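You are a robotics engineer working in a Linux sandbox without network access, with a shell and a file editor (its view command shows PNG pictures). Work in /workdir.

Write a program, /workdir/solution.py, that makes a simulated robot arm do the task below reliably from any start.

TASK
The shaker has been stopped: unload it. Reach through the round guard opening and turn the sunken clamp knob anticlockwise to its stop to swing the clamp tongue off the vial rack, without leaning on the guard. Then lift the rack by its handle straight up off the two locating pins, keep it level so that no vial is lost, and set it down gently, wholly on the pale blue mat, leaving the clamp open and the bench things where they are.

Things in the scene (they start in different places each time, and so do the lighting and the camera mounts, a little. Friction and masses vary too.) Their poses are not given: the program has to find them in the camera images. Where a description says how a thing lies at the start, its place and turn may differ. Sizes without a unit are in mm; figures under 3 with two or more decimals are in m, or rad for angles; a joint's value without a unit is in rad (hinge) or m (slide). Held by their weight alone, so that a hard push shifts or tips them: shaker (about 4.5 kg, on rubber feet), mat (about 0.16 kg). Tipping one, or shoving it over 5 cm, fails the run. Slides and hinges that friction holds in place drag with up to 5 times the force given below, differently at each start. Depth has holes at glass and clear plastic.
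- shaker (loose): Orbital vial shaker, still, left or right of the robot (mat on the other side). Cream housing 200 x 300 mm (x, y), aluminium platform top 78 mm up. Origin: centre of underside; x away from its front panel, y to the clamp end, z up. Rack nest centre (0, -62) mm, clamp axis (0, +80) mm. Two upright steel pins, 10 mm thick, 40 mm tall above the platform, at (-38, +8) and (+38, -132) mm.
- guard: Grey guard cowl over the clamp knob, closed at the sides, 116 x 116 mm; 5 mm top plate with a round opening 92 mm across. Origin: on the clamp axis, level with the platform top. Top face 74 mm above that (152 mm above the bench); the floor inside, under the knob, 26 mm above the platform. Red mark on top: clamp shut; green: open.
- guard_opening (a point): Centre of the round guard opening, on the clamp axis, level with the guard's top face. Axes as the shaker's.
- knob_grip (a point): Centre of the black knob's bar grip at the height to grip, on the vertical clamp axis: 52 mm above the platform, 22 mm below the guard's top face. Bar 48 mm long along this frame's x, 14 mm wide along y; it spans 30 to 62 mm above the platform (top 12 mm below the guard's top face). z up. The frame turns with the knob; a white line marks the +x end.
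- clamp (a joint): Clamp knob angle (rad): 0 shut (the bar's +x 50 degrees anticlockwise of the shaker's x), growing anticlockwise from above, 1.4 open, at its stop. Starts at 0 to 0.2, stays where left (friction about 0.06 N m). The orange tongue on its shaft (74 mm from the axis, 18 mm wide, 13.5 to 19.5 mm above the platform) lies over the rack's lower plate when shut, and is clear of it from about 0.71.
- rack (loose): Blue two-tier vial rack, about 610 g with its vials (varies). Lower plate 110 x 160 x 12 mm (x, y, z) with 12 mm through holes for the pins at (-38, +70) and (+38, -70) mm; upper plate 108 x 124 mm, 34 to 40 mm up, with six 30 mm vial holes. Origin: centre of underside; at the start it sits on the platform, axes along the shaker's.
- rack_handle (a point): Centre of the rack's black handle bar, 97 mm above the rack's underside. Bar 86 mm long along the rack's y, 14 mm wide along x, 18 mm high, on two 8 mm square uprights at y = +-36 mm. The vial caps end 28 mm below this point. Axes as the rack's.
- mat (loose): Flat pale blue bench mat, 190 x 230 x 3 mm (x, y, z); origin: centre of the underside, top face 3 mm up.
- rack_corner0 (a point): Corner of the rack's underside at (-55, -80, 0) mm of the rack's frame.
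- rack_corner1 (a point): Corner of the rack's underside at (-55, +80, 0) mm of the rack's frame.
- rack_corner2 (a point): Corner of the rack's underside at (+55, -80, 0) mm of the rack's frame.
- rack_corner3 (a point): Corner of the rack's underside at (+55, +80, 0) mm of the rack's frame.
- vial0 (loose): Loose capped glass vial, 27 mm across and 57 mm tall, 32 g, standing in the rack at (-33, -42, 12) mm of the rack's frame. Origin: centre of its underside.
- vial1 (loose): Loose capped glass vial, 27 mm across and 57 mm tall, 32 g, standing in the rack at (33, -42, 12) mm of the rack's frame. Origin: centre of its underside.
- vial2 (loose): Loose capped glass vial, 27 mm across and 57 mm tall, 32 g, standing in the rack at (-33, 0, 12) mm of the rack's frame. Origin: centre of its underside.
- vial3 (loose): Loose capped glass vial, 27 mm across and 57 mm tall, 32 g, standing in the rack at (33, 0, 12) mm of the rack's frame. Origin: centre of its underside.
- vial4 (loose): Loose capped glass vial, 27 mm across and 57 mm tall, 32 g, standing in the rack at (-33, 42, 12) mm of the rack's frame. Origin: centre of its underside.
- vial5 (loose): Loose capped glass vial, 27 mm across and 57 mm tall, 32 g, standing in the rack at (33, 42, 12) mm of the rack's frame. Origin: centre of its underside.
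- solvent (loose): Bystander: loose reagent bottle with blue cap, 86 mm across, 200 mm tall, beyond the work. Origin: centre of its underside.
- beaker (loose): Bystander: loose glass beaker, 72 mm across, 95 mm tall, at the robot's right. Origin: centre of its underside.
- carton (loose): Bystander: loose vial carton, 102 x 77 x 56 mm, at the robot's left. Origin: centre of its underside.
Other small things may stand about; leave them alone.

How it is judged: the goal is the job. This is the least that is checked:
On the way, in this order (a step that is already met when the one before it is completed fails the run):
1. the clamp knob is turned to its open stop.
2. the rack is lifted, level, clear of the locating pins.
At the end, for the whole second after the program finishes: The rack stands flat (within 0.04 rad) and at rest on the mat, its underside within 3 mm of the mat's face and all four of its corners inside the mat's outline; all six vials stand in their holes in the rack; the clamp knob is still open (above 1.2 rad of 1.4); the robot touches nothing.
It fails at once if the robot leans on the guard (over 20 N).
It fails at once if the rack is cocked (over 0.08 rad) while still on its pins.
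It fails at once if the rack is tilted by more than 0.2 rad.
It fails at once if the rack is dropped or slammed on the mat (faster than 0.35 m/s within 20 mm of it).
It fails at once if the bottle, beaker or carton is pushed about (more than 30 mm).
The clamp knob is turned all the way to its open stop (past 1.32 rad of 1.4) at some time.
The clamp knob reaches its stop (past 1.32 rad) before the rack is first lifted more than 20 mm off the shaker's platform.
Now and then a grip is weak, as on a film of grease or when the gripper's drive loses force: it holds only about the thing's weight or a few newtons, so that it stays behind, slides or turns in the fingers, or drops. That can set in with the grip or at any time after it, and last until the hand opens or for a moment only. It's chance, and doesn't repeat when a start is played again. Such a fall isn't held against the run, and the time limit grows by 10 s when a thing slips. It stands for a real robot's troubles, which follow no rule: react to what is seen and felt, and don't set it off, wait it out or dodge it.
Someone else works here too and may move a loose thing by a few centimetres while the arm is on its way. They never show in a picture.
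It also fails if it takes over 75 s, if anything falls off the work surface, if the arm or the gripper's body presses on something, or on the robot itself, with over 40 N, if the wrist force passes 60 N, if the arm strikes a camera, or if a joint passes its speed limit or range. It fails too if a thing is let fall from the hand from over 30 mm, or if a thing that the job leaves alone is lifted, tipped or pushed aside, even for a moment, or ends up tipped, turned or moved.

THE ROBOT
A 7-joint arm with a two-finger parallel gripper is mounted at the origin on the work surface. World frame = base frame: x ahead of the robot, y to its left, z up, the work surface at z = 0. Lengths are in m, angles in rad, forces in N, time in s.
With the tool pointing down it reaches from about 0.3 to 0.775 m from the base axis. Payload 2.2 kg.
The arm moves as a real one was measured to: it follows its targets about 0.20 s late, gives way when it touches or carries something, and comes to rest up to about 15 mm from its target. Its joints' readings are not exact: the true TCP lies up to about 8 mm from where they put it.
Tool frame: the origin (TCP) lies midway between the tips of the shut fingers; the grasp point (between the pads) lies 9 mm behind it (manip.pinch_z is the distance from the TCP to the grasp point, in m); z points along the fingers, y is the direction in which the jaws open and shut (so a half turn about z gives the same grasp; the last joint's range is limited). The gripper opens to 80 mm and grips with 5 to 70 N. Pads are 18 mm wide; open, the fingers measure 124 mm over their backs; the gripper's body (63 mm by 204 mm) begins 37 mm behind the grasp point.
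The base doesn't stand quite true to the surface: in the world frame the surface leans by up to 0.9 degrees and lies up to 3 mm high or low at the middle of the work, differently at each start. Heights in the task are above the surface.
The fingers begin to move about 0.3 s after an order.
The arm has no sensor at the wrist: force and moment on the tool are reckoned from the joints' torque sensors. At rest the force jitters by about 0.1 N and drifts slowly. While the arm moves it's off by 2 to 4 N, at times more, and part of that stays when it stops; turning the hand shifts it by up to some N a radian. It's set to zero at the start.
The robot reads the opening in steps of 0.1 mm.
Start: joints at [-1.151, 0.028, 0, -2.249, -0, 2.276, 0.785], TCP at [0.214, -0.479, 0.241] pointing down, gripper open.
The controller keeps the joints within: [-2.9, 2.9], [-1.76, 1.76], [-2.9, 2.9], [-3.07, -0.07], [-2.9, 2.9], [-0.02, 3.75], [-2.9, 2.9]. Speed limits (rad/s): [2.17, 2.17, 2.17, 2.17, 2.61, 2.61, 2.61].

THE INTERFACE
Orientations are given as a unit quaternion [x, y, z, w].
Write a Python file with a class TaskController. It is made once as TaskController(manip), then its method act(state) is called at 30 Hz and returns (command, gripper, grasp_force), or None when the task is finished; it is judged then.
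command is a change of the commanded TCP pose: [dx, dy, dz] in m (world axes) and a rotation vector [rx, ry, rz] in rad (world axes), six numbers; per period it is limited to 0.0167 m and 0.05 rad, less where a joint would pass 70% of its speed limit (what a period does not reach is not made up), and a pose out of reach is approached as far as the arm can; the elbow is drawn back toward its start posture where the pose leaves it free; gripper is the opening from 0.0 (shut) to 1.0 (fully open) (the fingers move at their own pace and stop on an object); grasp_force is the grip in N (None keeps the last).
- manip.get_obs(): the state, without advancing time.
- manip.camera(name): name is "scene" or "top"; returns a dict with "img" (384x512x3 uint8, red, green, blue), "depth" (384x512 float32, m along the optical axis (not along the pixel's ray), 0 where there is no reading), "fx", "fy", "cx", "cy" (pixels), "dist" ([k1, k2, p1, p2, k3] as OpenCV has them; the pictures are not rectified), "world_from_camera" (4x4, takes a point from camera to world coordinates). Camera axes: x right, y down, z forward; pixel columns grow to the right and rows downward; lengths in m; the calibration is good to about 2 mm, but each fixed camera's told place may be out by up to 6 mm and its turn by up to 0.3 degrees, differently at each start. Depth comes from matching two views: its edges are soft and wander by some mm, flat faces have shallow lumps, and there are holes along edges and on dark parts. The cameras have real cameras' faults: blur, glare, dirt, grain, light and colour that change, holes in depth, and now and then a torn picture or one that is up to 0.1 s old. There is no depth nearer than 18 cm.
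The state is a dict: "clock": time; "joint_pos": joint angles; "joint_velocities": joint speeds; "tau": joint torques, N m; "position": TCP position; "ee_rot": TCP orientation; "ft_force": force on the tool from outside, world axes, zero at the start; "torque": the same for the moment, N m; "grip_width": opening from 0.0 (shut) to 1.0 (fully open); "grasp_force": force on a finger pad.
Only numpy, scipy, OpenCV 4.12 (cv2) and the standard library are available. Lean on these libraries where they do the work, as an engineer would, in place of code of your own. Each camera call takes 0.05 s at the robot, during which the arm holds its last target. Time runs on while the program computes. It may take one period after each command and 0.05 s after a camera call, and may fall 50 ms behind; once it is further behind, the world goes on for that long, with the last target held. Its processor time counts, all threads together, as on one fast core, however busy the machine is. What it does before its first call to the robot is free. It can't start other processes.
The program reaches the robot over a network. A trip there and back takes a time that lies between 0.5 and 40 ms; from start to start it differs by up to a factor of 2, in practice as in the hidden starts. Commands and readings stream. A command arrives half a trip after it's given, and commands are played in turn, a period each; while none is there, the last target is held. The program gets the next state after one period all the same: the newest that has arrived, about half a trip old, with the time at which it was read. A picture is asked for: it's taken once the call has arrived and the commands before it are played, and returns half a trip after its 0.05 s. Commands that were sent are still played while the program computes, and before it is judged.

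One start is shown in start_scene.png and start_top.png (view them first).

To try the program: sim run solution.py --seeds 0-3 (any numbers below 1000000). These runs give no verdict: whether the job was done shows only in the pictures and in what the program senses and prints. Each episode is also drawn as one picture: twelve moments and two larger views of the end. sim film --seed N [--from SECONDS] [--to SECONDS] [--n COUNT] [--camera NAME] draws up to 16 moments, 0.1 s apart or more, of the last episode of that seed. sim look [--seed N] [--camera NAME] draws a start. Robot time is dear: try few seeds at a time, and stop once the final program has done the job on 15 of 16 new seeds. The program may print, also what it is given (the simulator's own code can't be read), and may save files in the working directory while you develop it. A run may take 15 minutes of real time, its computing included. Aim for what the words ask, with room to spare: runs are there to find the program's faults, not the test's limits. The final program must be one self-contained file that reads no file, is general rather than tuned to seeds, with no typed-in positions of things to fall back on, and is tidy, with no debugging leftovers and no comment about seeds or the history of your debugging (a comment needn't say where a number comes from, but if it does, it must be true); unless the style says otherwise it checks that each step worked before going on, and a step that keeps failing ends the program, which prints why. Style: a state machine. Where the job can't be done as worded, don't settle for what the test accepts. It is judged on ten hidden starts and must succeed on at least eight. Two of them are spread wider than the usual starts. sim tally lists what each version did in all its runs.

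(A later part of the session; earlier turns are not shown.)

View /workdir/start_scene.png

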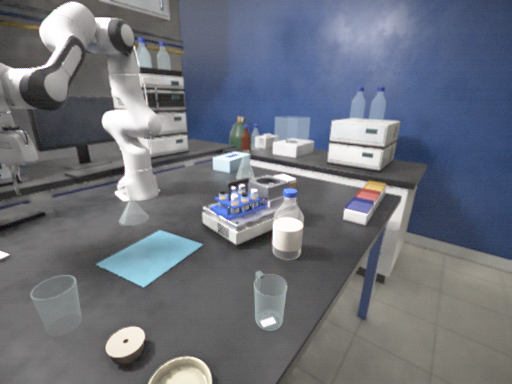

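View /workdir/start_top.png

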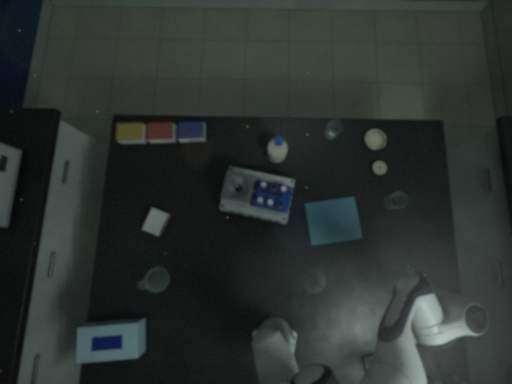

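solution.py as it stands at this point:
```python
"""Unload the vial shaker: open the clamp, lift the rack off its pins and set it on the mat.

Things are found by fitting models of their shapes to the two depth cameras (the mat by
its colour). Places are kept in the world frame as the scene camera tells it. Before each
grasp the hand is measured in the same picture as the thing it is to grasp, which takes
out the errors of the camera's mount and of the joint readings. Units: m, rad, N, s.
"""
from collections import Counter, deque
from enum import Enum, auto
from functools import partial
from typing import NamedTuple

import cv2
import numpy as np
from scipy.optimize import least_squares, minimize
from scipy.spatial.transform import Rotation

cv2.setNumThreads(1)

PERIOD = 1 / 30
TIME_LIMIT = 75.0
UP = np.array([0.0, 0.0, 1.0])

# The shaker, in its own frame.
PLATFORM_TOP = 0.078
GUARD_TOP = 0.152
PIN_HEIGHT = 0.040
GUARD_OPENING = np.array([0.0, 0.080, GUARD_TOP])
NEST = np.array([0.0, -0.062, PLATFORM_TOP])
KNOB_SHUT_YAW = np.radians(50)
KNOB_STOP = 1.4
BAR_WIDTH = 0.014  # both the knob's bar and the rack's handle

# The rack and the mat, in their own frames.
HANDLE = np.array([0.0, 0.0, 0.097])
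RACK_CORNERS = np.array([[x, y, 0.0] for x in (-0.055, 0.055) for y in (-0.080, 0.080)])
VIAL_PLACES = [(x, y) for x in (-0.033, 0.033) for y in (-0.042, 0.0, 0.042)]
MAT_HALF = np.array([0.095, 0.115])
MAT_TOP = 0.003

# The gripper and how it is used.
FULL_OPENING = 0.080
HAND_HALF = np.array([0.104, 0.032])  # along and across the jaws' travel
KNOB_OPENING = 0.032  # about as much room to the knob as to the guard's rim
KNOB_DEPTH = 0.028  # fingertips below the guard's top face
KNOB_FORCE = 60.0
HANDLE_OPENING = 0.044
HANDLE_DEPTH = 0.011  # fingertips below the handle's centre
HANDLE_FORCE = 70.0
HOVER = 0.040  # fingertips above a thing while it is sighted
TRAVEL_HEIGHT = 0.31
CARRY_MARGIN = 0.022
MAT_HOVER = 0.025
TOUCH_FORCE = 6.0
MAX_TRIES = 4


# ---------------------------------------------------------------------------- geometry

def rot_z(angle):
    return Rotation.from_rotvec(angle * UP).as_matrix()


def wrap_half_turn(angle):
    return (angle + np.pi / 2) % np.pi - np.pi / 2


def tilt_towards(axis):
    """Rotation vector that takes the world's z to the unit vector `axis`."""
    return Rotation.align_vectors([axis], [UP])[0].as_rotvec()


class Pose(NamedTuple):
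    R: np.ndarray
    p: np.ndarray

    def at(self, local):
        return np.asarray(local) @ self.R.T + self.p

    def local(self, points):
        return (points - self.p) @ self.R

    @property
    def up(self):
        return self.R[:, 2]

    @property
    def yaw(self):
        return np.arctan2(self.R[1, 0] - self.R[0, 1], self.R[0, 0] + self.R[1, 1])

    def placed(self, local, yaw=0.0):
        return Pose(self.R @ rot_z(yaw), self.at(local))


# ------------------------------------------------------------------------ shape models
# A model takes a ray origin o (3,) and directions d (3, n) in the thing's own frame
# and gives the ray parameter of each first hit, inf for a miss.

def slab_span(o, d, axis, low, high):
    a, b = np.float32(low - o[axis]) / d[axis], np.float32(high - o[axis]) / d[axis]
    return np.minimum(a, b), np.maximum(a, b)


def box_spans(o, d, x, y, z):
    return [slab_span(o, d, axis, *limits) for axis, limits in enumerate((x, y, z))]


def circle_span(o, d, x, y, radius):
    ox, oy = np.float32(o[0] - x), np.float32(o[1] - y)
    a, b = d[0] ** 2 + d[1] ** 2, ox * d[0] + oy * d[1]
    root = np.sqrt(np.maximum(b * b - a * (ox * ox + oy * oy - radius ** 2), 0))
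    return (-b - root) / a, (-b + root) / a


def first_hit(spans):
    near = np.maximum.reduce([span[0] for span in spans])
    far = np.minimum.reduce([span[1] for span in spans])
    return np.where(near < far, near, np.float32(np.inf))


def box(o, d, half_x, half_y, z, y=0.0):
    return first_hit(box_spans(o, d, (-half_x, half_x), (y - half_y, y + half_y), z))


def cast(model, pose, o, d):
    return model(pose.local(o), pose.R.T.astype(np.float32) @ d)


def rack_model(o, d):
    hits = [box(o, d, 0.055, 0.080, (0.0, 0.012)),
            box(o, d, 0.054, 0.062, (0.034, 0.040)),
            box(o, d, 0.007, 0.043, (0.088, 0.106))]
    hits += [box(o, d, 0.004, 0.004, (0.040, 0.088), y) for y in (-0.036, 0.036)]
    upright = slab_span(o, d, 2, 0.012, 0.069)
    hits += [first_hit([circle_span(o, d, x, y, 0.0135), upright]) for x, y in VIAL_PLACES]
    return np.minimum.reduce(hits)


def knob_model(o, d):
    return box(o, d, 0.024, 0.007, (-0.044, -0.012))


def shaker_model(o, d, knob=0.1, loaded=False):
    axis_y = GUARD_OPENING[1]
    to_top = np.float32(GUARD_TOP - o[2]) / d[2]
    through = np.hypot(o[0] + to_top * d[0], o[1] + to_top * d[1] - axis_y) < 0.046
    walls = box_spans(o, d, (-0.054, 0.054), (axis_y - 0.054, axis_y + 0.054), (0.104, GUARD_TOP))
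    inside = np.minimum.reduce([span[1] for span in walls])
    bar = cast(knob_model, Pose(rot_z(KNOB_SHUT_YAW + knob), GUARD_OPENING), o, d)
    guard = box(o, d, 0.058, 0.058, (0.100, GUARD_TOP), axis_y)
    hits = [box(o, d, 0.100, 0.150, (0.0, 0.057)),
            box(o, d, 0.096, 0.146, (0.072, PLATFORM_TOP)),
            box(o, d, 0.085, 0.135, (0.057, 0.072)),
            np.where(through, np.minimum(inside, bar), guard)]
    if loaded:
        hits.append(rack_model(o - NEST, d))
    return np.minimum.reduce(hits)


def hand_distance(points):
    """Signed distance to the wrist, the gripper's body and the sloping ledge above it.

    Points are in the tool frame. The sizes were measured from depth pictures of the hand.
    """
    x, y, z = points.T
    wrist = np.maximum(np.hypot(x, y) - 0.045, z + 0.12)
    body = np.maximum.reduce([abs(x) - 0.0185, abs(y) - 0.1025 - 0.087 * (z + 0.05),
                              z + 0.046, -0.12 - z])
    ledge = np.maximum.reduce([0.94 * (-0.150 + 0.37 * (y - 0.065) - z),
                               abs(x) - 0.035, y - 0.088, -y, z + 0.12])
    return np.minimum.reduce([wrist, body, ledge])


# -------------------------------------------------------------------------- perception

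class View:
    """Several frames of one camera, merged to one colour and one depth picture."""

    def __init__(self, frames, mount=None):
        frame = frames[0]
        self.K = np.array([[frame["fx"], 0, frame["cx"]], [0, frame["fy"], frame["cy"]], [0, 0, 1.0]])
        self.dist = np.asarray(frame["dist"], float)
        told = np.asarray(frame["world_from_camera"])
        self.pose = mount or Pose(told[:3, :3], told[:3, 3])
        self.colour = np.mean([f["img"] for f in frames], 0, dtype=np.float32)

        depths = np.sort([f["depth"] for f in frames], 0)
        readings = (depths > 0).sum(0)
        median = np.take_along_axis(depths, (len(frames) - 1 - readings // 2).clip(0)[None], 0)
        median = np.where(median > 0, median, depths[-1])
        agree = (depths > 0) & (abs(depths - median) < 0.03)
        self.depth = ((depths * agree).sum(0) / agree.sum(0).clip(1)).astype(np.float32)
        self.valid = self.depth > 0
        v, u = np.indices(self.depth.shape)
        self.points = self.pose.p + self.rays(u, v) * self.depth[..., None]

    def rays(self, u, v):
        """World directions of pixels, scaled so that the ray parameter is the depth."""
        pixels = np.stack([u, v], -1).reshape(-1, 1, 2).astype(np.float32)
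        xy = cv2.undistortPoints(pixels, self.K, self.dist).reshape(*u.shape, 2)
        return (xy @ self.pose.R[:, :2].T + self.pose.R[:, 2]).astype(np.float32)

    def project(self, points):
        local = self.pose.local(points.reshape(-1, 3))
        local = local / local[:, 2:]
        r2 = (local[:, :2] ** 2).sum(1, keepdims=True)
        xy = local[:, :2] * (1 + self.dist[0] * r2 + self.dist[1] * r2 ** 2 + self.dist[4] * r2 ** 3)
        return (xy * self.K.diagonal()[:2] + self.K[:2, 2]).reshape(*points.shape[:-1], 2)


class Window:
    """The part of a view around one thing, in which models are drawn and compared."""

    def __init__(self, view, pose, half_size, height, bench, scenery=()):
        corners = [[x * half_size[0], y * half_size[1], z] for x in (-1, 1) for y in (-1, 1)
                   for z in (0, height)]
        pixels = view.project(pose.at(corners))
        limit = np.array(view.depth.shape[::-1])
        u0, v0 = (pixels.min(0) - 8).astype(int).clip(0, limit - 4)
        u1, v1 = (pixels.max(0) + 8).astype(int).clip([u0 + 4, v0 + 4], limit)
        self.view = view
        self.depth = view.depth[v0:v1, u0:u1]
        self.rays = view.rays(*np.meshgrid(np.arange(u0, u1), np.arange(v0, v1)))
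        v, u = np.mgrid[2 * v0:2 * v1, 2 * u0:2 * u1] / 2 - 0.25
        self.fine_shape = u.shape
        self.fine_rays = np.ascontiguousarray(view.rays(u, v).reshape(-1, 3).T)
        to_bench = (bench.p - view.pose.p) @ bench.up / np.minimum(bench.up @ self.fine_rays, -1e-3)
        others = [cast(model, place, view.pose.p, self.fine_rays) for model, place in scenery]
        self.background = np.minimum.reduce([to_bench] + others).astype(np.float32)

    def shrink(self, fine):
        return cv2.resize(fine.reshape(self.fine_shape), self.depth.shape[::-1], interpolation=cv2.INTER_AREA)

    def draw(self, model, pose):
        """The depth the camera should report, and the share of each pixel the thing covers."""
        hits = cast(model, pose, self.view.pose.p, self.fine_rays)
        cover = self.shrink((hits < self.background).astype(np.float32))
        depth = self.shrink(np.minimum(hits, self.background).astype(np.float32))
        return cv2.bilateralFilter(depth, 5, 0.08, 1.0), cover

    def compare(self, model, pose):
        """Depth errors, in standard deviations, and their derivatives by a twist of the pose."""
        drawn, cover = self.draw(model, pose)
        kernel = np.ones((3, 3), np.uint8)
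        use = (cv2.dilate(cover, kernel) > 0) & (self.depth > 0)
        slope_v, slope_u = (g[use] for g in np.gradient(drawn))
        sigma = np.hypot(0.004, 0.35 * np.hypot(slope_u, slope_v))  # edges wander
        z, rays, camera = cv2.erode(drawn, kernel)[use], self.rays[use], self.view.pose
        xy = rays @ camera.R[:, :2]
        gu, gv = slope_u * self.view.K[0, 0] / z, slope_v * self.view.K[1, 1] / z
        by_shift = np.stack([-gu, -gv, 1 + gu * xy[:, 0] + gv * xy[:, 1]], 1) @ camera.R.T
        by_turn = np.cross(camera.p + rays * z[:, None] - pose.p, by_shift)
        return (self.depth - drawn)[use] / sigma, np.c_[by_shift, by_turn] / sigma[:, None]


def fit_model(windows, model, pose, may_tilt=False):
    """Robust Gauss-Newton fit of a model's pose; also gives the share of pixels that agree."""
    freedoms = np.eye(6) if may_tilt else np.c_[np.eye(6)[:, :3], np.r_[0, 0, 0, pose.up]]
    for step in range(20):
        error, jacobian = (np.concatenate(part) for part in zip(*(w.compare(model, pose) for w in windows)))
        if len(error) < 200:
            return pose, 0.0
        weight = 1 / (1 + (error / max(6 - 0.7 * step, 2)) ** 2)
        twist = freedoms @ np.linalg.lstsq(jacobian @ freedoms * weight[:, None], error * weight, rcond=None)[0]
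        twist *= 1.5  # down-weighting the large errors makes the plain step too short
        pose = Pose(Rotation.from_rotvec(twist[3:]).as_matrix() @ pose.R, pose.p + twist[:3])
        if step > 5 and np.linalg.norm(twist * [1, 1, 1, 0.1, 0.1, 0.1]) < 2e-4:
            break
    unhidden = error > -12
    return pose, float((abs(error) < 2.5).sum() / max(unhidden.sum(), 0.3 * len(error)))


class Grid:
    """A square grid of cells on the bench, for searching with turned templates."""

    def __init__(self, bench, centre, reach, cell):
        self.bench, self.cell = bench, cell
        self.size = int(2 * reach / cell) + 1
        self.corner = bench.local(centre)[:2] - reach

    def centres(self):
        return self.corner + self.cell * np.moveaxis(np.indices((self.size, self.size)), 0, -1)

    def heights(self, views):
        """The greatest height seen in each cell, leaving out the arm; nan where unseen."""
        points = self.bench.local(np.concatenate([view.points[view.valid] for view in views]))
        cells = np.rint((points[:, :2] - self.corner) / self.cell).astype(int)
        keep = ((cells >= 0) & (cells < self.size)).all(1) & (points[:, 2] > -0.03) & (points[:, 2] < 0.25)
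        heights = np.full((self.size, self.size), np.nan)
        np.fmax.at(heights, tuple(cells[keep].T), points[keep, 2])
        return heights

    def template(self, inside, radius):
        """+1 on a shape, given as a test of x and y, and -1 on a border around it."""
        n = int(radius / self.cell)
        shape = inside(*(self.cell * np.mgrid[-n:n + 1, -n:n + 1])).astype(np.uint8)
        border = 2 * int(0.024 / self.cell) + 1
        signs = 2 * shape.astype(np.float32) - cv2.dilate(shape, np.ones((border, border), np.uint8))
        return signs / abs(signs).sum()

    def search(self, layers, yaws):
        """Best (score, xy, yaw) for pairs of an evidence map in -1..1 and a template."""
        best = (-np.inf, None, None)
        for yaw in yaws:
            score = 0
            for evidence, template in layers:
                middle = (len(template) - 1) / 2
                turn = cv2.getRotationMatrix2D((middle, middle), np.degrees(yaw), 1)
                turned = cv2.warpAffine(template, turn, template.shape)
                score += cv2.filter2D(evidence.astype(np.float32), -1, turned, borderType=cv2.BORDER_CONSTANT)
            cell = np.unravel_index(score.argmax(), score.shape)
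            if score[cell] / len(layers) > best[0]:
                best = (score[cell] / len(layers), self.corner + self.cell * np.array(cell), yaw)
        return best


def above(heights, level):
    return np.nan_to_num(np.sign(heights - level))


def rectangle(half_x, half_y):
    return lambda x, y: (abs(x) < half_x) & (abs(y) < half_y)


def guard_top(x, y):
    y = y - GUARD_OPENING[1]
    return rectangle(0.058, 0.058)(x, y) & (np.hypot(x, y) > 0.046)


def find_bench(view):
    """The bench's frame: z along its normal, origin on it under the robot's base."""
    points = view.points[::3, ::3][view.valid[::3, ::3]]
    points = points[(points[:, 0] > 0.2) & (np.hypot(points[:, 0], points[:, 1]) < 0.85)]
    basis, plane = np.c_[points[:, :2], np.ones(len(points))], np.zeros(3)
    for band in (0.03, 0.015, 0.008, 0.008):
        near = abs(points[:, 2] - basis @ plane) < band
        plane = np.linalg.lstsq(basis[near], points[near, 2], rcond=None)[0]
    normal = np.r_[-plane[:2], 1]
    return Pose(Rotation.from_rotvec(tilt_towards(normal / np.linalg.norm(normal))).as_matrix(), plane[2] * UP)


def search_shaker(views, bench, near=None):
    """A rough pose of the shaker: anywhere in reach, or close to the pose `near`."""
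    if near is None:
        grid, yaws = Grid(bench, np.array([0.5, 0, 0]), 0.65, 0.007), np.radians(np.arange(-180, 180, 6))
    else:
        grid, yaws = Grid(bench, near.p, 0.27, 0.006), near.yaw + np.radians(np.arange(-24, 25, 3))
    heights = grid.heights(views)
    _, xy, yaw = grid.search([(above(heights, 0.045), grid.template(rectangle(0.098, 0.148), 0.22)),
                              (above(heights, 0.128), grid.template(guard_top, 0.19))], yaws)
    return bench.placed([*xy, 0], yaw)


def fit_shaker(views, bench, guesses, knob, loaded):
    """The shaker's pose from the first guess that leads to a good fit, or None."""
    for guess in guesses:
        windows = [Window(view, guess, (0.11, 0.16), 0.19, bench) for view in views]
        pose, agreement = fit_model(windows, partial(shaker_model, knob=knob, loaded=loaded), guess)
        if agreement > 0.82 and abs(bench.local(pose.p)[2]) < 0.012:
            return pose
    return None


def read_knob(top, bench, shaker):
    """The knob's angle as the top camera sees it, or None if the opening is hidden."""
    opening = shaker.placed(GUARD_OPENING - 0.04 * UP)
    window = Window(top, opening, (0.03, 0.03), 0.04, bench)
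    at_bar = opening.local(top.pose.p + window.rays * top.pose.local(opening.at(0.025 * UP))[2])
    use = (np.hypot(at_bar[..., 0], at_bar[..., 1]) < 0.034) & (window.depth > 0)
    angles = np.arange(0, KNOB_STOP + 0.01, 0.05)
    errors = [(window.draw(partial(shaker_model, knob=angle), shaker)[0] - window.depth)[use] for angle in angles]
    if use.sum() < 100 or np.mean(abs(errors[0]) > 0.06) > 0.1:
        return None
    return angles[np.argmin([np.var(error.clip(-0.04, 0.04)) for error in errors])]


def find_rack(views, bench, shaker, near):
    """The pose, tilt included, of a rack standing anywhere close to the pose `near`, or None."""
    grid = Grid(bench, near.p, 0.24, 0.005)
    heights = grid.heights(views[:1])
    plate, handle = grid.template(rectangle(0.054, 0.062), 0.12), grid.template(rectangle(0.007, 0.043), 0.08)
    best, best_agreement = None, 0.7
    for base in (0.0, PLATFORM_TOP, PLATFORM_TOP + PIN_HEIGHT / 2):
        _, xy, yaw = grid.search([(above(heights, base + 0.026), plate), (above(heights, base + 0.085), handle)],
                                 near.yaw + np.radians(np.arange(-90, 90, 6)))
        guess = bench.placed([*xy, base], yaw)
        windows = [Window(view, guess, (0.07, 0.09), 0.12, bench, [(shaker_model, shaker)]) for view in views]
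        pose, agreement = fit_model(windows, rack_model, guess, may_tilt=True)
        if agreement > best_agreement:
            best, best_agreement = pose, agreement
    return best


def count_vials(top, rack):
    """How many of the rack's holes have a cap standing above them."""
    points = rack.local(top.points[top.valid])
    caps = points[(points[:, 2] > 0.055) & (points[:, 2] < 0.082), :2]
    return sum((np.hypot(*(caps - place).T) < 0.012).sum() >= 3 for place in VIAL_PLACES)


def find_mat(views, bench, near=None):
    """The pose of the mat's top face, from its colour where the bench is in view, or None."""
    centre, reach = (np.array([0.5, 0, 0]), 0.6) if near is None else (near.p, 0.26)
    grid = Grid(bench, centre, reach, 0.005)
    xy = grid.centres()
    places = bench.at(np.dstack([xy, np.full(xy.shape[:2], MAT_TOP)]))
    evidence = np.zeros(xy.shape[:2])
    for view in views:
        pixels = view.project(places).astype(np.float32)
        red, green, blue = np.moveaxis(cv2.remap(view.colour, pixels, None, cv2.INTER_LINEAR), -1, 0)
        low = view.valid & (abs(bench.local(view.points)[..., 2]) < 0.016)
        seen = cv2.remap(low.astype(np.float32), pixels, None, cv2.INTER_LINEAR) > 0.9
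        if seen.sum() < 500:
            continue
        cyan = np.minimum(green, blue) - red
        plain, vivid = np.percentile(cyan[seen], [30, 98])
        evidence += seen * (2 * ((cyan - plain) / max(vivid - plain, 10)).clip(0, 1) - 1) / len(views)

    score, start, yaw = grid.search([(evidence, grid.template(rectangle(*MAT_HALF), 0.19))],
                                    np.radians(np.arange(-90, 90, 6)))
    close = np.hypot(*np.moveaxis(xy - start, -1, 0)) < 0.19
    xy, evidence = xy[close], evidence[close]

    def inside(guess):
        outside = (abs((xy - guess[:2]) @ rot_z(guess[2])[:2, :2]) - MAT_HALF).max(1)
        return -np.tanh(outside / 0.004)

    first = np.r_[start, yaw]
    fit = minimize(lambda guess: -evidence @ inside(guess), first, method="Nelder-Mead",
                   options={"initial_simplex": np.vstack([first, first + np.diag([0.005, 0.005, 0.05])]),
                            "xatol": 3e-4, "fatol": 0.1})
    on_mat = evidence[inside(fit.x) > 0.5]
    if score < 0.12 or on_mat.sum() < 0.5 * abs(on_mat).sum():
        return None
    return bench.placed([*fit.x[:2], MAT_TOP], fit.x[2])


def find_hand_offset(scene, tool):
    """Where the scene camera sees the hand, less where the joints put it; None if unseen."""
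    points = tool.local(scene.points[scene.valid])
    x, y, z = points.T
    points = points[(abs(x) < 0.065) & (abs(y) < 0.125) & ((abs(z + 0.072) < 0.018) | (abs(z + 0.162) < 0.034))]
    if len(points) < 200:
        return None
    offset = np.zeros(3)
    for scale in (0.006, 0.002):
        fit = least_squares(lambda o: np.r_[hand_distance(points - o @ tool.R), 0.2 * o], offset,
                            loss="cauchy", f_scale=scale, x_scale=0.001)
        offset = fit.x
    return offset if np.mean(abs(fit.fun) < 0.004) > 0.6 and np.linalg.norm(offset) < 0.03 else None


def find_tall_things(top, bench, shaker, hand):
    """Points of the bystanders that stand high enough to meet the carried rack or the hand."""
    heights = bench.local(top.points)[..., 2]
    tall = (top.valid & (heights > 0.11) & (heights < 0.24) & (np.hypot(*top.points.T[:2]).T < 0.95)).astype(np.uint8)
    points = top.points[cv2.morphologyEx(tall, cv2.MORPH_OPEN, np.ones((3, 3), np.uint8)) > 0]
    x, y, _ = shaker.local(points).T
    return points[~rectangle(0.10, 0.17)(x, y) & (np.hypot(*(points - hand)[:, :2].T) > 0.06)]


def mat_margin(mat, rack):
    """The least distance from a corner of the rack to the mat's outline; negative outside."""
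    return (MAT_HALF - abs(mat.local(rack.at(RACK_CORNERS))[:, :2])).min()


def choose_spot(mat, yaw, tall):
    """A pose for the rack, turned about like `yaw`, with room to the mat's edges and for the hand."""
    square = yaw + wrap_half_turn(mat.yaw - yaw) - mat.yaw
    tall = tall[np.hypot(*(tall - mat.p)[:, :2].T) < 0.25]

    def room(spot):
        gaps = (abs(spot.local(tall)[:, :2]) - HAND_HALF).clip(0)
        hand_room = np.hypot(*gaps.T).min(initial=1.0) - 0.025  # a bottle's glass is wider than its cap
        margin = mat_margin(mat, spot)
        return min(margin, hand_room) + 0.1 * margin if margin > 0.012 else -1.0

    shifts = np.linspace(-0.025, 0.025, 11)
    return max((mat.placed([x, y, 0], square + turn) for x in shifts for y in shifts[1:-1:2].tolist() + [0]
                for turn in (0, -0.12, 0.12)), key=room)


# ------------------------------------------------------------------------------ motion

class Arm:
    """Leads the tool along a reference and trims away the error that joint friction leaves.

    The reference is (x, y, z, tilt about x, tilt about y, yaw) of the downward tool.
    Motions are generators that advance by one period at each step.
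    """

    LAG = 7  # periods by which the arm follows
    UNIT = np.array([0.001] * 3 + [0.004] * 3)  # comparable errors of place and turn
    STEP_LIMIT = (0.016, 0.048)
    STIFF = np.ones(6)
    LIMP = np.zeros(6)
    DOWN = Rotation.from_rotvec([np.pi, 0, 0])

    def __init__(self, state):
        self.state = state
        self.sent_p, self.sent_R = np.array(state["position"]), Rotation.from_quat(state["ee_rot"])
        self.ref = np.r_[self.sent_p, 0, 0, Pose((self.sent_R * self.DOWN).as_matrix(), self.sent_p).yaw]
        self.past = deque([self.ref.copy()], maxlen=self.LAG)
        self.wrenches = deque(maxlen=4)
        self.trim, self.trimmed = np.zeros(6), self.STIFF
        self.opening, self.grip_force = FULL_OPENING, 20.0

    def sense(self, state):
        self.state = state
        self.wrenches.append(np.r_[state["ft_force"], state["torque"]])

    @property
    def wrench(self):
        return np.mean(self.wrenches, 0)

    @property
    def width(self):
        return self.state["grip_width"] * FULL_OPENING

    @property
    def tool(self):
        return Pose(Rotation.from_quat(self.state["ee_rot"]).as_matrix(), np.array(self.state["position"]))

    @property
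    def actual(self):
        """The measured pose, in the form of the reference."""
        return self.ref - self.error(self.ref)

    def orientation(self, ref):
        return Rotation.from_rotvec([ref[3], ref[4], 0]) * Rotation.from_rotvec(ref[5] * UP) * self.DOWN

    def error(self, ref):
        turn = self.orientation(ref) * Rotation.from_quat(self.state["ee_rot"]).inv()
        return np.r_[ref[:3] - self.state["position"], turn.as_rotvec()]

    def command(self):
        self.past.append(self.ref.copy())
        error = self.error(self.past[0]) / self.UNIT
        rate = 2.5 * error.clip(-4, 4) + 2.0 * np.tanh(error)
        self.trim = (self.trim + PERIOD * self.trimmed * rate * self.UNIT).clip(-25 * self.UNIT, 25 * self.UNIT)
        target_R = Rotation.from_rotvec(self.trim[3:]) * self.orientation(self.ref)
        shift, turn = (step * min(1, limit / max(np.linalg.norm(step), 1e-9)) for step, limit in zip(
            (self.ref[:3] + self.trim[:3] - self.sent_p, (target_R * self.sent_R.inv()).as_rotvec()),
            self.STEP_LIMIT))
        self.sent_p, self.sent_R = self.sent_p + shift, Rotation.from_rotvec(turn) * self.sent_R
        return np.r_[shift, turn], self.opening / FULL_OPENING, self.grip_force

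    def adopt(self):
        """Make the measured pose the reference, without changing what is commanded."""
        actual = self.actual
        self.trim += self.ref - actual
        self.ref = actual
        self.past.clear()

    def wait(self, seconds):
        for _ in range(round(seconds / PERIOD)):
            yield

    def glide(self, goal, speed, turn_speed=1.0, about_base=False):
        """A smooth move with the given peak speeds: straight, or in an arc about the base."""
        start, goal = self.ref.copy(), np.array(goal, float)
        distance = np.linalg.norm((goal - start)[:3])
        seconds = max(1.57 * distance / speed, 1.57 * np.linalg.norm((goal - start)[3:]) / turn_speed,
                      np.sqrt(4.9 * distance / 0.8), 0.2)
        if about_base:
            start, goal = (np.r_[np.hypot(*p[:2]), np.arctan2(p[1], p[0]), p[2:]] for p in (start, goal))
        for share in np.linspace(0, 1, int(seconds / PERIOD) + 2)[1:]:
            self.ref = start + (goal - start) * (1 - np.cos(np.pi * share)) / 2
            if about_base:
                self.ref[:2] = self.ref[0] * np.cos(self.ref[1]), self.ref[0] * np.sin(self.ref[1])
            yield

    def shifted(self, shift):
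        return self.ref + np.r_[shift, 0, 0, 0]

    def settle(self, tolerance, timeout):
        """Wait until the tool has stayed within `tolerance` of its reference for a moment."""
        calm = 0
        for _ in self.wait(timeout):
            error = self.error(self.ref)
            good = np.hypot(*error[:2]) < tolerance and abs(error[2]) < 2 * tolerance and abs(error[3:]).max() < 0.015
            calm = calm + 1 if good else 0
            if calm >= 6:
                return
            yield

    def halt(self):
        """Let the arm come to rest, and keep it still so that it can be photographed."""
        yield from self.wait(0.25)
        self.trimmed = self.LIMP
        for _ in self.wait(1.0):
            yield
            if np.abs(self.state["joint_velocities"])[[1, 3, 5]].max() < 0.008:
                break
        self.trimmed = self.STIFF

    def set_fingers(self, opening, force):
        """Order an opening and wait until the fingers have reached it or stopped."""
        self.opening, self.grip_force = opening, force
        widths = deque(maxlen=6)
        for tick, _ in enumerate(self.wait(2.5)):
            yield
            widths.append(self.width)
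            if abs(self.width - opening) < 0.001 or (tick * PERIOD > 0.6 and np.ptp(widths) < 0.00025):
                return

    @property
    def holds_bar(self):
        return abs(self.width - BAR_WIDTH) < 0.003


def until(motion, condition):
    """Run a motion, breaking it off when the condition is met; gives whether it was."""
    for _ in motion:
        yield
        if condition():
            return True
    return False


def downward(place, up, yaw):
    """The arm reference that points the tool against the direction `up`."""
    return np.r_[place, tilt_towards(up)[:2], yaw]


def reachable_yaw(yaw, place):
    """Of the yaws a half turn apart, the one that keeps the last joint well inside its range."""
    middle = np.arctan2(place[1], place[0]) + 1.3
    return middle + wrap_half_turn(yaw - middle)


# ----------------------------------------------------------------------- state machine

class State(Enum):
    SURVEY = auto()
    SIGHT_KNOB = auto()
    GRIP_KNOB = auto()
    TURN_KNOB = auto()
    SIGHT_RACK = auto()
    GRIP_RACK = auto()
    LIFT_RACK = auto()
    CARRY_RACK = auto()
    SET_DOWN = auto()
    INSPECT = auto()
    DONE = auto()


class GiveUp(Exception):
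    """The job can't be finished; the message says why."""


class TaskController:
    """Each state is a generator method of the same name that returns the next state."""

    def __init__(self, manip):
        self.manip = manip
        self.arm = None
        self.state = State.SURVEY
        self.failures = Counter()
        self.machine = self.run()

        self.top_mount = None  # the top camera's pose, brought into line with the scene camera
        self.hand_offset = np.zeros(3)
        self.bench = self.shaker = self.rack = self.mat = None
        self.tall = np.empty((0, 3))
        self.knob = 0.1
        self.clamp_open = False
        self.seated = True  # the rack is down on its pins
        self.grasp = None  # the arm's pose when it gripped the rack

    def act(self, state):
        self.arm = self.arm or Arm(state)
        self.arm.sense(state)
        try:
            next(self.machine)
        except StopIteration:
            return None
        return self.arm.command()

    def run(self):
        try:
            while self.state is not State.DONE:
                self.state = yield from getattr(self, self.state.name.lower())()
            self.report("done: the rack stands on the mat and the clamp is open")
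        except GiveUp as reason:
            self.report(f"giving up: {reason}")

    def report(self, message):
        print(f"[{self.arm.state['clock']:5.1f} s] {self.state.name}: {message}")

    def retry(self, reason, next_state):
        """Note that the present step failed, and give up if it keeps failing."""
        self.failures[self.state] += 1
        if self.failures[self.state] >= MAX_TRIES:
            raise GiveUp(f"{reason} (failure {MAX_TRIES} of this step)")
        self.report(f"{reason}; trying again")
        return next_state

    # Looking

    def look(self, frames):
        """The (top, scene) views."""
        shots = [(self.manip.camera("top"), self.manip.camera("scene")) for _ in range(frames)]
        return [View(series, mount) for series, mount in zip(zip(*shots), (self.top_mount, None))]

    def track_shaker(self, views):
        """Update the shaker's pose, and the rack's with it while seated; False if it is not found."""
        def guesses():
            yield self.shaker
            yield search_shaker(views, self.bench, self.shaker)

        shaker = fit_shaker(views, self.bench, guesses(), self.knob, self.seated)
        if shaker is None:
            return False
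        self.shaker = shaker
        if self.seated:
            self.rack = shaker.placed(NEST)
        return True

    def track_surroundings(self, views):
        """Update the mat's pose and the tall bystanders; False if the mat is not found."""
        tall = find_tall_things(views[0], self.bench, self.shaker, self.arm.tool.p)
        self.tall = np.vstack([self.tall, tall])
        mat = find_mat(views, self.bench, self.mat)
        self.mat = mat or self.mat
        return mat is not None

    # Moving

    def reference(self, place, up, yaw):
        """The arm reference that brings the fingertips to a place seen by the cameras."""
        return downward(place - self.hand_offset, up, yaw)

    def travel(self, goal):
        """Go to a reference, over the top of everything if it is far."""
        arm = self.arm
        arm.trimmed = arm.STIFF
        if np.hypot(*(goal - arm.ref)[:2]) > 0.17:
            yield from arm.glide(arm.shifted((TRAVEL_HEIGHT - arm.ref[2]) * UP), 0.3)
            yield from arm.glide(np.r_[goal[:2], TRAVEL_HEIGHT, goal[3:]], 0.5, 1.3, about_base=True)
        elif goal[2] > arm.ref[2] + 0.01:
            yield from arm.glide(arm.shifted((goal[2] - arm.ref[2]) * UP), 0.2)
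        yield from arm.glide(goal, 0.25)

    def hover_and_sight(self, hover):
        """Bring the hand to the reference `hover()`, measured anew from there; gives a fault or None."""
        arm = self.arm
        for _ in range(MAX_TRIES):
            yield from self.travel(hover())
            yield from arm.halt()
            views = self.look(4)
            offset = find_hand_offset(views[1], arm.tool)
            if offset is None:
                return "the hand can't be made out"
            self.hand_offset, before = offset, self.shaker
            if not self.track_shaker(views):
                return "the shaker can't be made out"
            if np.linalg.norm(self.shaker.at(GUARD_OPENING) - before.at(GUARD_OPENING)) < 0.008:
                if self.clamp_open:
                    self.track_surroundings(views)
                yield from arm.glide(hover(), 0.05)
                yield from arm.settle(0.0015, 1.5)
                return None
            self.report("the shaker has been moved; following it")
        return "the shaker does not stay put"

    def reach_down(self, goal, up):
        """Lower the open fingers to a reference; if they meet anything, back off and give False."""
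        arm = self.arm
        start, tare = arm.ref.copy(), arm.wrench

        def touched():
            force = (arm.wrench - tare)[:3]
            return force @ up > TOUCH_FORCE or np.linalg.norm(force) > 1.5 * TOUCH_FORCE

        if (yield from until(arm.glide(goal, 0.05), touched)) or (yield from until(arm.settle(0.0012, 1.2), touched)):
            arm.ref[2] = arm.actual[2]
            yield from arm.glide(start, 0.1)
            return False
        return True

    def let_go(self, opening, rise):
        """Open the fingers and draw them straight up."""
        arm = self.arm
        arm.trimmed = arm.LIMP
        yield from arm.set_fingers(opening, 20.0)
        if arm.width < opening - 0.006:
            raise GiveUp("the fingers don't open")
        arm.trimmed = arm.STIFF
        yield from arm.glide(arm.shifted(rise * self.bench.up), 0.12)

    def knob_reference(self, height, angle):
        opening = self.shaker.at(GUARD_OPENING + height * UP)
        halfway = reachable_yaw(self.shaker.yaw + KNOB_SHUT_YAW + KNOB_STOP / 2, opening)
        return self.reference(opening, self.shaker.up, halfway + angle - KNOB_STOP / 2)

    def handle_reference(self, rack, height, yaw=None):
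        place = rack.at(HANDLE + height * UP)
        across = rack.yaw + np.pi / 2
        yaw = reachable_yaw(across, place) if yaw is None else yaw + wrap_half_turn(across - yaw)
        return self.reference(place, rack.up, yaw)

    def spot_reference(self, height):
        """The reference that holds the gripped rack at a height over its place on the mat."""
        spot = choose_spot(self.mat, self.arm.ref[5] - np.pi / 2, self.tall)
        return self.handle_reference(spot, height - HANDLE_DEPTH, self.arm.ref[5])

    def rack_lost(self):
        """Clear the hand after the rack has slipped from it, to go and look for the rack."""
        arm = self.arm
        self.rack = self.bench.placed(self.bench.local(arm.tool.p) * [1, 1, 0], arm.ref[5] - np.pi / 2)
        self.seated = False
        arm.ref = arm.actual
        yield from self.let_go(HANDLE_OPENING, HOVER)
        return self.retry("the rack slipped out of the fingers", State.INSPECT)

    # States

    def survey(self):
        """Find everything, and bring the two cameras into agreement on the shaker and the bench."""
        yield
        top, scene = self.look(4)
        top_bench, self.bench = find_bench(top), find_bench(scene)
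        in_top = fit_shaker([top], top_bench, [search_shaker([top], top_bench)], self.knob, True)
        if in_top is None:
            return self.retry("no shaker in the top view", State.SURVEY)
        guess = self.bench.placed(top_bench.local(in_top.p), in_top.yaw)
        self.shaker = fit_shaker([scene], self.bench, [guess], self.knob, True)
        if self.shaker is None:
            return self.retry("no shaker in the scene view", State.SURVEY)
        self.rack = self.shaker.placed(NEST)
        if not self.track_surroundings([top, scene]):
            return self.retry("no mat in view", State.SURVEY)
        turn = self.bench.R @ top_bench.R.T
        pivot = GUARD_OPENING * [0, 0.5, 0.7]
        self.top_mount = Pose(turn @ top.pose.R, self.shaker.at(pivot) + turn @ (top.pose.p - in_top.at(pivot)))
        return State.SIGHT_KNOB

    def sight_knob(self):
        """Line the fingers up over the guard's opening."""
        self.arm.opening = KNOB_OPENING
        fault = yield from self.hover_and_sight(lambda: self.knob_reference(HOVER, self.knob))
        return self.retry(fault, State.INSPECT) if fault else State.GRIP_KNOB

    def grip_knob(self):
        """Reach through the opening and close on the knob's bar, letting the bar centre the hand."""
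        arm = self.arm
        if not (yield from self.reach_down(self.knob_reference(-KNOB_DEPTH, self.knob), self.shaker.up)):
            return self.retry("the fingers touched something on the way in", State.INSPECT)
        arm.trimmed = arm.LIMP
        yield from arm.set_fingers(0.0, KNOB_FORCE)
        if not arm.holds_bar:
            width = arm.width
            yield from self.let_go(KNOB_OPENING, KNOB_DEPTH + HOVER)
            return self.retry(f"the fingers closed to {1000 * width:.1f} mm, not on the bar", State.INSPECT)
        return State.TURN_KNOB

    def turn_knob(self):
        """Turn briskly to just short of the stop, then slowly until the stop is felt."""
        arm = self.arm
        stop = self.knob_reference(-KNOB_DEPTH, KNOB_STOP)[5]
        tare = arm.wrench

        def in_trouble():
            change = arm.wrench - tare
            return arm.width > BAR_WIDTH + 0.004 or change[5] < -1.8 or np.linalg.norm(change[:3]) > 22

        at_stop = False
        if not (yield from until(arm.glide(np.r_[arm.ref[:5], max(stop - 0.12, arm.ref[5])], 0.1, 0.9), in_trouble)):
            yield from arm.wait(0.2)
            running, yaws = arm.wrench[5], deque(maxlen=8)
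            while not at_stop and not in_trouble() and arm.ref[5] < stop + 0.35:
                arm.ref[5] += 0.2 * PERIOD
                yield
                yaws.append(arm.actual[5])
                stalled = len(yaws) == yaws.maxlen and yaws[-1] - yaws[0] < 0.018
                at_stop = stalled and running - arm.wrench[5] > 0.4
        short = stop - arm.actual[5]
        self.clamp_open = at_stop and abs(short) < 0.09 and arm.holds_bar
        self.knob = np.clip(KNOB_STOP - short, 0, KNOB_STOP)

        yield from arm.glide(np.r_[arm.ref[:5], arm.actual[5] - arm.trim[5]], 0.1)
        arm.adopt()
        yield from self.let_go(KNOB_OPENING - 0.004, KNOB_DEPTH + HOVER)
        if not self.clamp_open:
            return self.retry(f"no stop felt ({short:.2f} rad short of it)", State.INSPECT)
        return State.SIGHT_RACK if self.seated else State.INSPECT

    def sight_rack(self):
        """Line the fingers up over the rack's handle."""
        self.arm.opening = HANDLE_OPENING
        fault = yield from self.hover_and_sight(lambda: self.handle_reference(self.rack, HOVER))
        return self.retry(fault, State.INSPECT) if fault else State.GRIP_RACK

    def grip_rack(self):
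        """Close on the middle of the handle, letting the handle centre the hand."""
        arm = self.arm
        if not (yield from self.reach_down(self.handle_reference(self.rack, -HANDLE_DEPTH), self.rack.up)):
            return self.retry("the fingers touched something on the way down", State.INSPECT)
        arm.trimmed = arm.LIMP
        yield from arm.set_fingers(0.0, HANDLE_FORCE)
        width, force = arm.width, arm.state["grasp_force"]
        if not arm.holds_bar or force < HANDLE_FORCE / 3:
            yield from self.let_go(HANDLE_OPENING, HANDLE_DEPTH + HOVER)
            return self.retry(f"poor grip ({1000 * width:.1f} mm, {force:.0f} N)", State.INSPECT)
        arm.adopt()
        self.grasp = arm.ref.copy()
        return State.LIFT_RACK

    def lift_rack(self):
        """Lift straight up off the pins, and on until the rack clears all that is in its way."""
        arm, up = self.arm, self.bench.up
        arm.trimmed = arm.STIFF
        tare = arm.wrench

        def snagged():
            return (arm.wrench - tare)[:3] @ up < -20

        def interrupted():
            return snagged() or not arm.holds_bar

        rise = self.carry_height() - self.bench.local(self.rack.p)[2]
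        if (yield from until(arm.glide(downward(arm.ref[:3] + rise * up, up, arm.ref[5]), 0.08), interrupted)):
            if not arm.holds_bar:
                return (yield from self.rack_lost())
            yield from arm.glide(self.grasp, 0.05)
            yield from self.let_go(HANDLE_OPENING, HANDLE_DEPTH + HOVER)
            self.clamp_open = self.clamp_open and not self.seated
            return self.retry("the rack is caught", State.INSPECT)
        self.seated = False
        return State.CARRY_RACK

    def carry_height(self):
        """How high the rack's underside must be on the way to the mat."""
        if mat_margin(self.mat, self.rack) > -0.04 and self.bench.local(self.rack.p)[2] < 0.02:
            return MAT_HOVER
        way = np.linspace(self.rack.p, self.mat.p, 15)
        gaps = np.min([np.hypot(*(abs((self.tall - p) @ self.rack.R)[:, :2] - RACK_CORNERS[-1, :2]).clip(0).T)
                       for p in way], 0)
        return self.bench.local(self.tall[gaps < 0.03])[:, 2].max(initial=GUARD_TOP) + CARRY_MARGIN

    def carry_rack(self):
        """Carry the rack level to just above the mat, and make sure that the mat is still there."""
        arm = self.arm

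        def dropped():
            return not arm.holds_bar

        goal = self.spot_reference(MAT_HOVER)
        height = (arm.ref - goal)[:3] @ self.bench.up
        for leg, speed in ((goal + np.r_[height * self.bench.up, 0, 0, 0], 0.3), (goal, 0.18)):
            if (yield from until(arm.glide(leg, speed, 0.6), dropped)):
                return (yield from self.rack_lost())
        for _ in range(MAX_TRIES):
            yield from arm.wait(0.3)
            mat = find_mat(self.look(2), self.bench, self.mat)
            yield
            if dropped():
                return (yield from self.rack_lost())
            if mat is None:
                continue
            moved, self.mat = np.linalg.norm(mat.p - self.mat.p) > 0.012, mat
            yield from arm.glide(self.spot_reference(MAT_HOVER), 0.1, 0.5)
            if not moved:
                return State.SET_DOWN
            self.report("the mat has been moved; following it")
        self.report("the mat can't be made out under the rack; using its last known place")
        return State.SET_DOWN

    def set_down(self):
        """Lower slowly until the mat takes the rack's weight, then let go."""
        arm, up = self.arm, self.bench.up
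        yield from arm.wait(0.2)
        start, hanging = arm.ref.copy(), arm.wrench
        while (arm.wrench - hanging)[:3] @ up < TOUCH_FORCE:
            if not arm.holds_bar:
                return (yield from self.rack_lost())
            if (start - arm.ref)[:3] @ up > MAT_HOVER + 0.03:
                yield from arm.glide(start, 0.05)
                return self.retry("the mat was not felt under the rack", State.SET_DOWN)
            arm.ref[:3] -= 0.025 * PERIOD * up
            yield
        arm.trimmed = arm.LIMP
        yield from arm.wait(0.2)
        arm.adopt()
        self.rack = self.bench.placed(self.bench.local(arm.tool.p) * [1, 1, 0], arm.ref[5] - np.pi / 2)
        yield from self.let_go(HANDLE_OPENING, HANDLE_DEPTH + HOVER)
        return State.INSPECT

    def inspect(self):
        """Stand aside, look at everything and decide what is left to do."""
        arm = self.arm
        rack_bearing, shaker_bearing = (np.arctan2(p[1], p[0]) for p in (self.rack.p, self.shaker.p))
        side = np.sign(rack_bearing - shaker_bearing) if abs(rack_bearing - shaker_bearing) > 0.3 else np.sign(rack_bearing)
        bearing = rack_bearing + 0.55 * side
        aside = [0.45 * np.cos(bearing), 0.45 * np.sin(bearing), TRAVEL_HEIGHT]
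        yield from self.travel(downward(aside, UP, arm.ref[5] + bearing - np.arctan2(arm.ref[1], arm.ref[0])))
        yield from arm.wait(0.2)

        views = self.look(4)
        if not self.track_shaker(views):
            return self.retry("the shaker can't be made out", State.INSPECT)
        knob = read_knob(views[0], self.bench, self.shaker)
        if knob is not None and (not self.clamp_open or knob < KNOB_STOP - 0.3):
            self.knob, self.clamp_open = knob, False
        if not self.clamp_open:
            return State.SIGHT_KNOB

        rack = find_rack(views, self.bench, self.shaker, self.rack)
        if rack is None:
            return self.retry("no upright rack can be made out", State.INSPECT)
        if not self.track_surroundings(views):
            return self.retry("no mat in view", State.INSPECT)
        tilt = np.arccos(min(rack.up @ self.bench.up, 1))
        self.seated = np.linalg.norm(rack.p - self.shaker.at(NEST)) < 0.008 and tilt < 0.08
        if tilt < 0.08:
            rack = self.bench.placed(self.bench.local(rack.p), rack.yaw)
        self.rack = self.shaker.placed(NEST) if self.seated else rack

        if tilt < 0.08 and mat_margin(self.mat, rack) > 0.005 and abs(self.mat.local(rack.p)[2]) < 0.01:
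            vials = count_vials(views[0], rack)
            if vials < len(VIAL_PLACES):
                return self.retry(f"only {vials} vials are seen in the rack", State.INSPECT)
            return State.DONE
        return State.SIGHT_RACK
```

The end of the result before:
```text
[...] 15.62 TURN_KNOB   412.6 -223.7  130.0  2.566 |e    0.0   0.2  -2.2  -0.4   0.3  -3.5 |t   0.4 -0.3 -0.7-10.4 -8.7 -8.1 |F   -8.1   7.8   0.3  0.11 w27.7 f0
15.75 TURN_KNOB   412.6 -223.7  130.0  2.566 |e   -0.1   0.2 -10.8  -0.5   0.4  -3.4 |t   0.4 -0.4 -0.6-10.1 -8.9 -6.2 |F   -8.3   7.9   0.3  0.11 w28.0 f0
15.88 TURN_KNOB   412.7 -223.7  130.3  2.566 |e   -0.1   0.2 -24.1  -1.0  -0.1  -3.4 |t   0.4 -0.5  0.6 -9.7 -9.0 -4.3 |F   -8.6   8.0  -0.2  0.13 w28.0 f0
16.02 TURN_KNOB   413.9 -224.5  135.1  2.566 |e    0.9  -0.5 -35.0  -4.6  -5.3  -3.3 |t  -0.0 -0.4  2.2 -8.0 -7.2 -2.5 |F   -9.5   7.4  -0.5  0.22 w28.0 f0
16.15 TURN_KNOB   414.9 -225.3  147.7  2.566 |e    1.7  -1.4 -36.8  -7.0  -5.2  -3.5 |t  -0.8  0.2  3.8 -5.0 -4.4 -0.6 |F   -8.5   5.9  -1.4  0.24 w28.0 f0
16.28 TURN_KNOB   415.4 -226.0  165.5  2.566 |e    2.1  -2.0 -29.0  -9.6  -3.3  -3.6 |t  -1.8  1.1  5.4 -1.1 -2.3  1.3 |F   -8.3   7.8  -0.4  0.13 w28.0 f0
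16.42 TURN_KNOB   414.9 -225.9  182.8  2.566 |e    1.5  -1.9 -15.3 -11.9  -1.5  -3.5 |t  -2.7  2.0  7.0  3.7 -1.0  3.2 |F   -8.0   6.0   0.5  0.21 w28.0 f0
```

```bash
cd /workdir; python3 - <<'E'
s=open('solution.py').read()
def rep(a,b):
    global s
    assert s.count(a)==1,a
    s=s.replace(a,b)
rep('''            running, yaws = arm.wrench[5], deque(maxlen=8)
            while not at_stop and not in_trouble() and arm.ref[5] < stop + 0.35:
                arm.ref[5] += 0.2 * PERIOD
                yield
                yaws.append(arm.actual[5])
                stalled = len(yaws) == yaws.maxlen and yaws[-1] - yaws[0] < 0.018
                at_stop = stalled and running - arm.wrench[5] > 0.4
        short = stop - arm.actual[5]
        self.clamp_open = at_stop and abs(short) < 0.09 and arm.holds_bar
''','''            running = arm.wrench[5]
            while not at_stop and not in_trouble() and arm.actual[5] < stop + 0.2 and arm.ref[5] < stop + 0.4:
                arm.ref[5] += 0.2 * PERIOD
                yield
                at_stop = running - arm.wrench[5] > STOP_TORQUE and arm.actual[5] > stop - 0.04
        short = stop - arm.actual[5]
        self.clamp_open = at_stop and arm.holds_bar
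''')
rep("max(stop - 0.12, arm.ref[5])","max(stop - 0.10, arm.ref[5])")
rep("TOUCH_FORCE = 6.0\n","TOUCH_FORCE = 6.0\nSTOP_TORQUE = 0.6  # N m over what it takes to turn the knob\n")
rep('''    def shifted(self, shift):''','''    def creep(self, goal, speed):
        """A straight move up or down that slows while friction holds the tool off its line."""
        start, pace, done = self.ref.copy(), 0.0, 0.0
        distance = max(np.linalg.norm((goal - start)[:3]), 0.001)
        while done < distance:
            astray = np.hypot(*self.error(self.past[0] if self.past else self.ref)[:2])
            pace = min(speed * np.clip(1.5 - astray / 0.002, 0.25, 1), pace + 0.08 * PERIOD,
                       0.008 + np.sqrt(0.15 * (distance - done)))
            done = min(done + pace * PERIOD, distance)
            self.ref = start + (goal - start) * done / distance
            yield

    def shifted(self, shift):''')
rep("until(arm.glide(goal, 0.05), touched)","until(arm.creep(goal, 0.05), touched)")
rep("until(arm.glide(downward(arm.ref[:3] + rise * up, up, arm.ref[5]), 0.08), interrupted)","until(arm.creep(downward(arm.ref[:3] + rise * up, up, arm.ref[5]), 0.06), interrupted)")
rep("yield from arm.glide(arm.shifted(rise * self.bench.up), 0.12)","yield from arm.creep(arm.shifted(rise * self.bench.up), 0.12)")
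rep('''def find_hand_offset(scene, tool):
    """Where the scene camera sees the hand, less where the joints put it; None if unseen."""''','''def find_hand_offset(scene, tool, last):
    """Where the scene camera sees the hand, less where the joints put it; None if unseen.

    The height is told by the ledge; if that faces away, the height of the `last` offset is kept.
    """''')
rep('''    return offset if np.mean(abs(fit.fun) < 0.004) > 0.6 and np.linalg.norm(offset) < 0.03 else None
''','''    if np.mean(abs(fit.fun) < 0.004) < 0.6 or np.linalg.norm(offset) > 0.03:
        return None
    across, ahead, _ = tool.local(scene.pose.p)
    return offset if ahead > 0.7 * abs(across) else np.r_[offset[:2], last[2]]
''')
rep("find_hand_offset(views[1], arm.tool)","find_hand_offset(views[1], arm.tool, self.hand_offset)")
rep("np.arange(0, KNOB_STOP + 0.01, 0.05)","np.linspace(0, KNOB_STOP, 29)")
open('solution.py','w').write(s)
E
cat solution.py devtail.py > dev.py; sim run dev.py --seeds 0-1
```

```text
seed 0: ran (40.79 s, 1.38 s of it while the program computed)
  peaks (forces smoothed over 0.04 s; joint_speed as a share of its limit): {'wrist_N': 7.49, 'joint_speed': 0.37}
  printed:
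    tag 598_116
      0.0 SIGHT_KNOB off [0. 0. 0.] shk [598.2 116.9  11.8] -0.249 mat [ 521.2 -247.5] 0.14 tipK [-227.3 -750.    81.9] tipH [-227.3 -608.    58.9] w 80.0 f 0 knob 0.100 [0.97, 0.96]
      7.5 GRIP_KNOB  off [-2.6 -2.5  2.9] shk [598.  116.9  12.2] -0.248 mat [ 521.2 -247.5] 0.14 tipK [ 0.9  0.2 40.8] tipH [  0.9 142.2  17.8] w 31.9 f 0 knob 0.100 [0.96]
     10.9 TURN_KNOB  off [-2.6 -2.5  2.9] shk [598.  116.9  12.2] -0.248 mat [ 521.2 -247.5] 0.14 tipK [  0.7  -0.1 -30.6] tipH [  0.7 141.9 -53.6] w 14.0 f 57 knob 0.100 []
     16.9 SIGHT_RACK off [-2.6 -2.5  2.9] shk [598.  116.9  12.2] -0.248 mat [ 521.2 -247.5] 0.14 tipK [ 3.5 -0.1 34.5] tipH [  3.5 141.9  11.5] w 28.0 f 0 knob 1.400 []
     21.2 GRIP_RACK  off [-2.8 -0.5  3.7] shk [598.  116.6  12.2] -0.246 mat [ 519.5 -248.8] 0.14 tipK [   1.2 -141.9   62.7] tipH [ 1.2  0.1 39.7] w 44.0 f 0 knob 1.400 [0.95]
     24.8 LIFT_RACK  off [-2.8 -0.5  3.7] shk [598.  116.6  12.2] -0.246 mat [ 519.5 -248.8] 0.14 tipK [   1.1 -141.4   12.2] tipH [  1.1   0.6 -10.8] w 13.5 f 70 knob 1.400 []
     27.3 CARRY_RACK off [-2.8 -0.5  3.7] shk [598.  116.6  12.2] -0.246 mat [ 519.5 -248.8] 0.14 tipK [   2.5 -141.   104.9] tipH [ 2.5  1.  81.9] w 13.5 f 70 knob 1.400 []
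     31.2 SET_DOWN   off [-2.8 -0.5  3.7] shk [598.  116.6  12.2] -0.246 mat [ 523.7 -247.7] 0.12 tipK [  14.7 -453.5  -45. ] tipH [  14.7 -311.5  -68. ] w 13.5 f 70 knob 1.400 []
     35.5 INSPECT    off [-2.8 -0.5  3.7] shk [598.  116.6  12.2] -0.246 mat [ 523.7 -247.7] 0.12 tipK [  11.8 -453.8  -14.9] tipH [-1.7 -0.8 39.5] w 44.0 f 0 knob 1.400 []
    [ 38.3 s] DONE: done: the rack stands on the mat and the clamp is open
     38.3 DONE       off [-2.8 -0.5  3.7] shk [598.2 116.9  12.2] -0.251 mat [ 520.3 -248.5] 0.13 tipK [-233.  -640.9  153. ] tipH [-292.2  -99.3  205.4] w 44.0 f 0 knob 1.400 [0.96, 0.95, 0.23, 0.15]
    rack in mat [-3.8  4.1 -1. ] margin 28.2
seed 1: ran (42.58 s, 1.62 s of it while the program computed)
  peaks (forces smoothed over 0.04 s; joint_speed as a share of its limit): {'wrist_N': 9.53, 'joint_speed': 0.46}
  printed:
    tag 423_-299
      0.0 SIGHT_KNOB off [0. 0. 0.] shk [ 423.2 -299.5   -1.3] 0.223 mat [600.6 314.7] -0.06 tipK [-246.4 -207.9   87.7] tipH [-246.4  -65.9   64.7] w 80.0 f 0 knob 0.100 [0.97, 0.97]
      7.8 GRIP_KNOB  off [-6.4  1.3 -7.9] shk [ 423.2 -299.6   -1.3] 0.224 mat [600.6 314.7] -0.06 tipK [-0.1 -0.2 39.2] tipH [ -0.1 141.8  16.2] w 31.9 f 0 knob 0.100 [0.95]
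     11.7 TURN_KNOB  off [-6.4  1.3 -7.9] shk [ 423.2 -299.6   -1.3] 0.224 mat [600.6 314.7] -0.06 tipK [ -0.6   0.  -27.6] tipH [ -0.6 142.  -50.6] w 13.9 f 58 knob 0.100 []
     17.6 SIGHT_RACK off [-6.4  1.3 -7.9] shk [ 423.2 -299.6   -1.3] 0.224 mat [600.6 314.7] -0.06 tipK [-2.1  0.1 38.7] tipH [ -2.1 142.1  15.7] w 28.0 f 0 knob 1.400 []
     22.0 GRIP_RACK  off [-5.   2.3 -7.7] shk [ 423.3 -299.5   -1.3] 0.222 mat [602.8 307.8] -0.05 tipK [  -0.8 -140.7   62.9] tipH [-0.8  1.3 39.9] w 44.0 f 0 knob 1.400 [0.96]
     24.6 LIFT_RACK  off [-5.   2.3 -7.7] shk [ 423.3 -299.5   -1.3] 0.222 mat [602.8 307.8] -0.05 tipK [   0.  -142.3    9.8] tipH [  0.   -0.3 -13.2] w 13.5 f 70 knob 1.400 []
     26.8 CARRY_RACK off [-5.   2.3 -7.7] shk [ 423.3 -299.5   -1.3] 0.222 mat [602.8 307.8] -0.05 tipK [  -0.4 -142.9  100.4] tipH [-0.4 -0.9 77.4] w 13.5 f 70 knob 1.400 []
     32.6 SET_DOWN   off [-5.   2.3 -7.7] shk [ 423.3 -299.5   -1.3] 0.222 mat [602.1 304.7] -0.07 tipK [304.9 473.7 -43.4] tipH [304.9 615.7 -66.4] w 13.5 f 70 knob 1.400 []
     37.2 INSPECT    off [-5.   2.3 -7.7] shk [ 423.3 -299.5   -1.3] 0.222 mat [602.1 304.7] -0.07 tipK [311.  471.4 -20.4] tipH [-4.7  2.3 35.3] w 44.0 f 0 knob 1.400 []
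    [ 40.2 s] DONE: done: the rack stands on the mat and the clamp is open
     40.2 DONE       off [-5.   2.3 -7.7] shk [ 423.2 -299.5   -1.3] 0.225 mat [603.3 310.2] -0.05 tipK [-45.1 623.2 147.2] tipH [-385.4   43.4  198.9] w 44.0 f 0 knob 1.400 [0.97, 0.92, 0.29, 0.21]
    rack in mat [-0.  -8.1  1. ] margin 25.5
seed 0 drawn, picture: /workdir/pics/film_10_0.png
seed 1 drawn, picture: /workdir/pics/film_10_1.png
2 run
```

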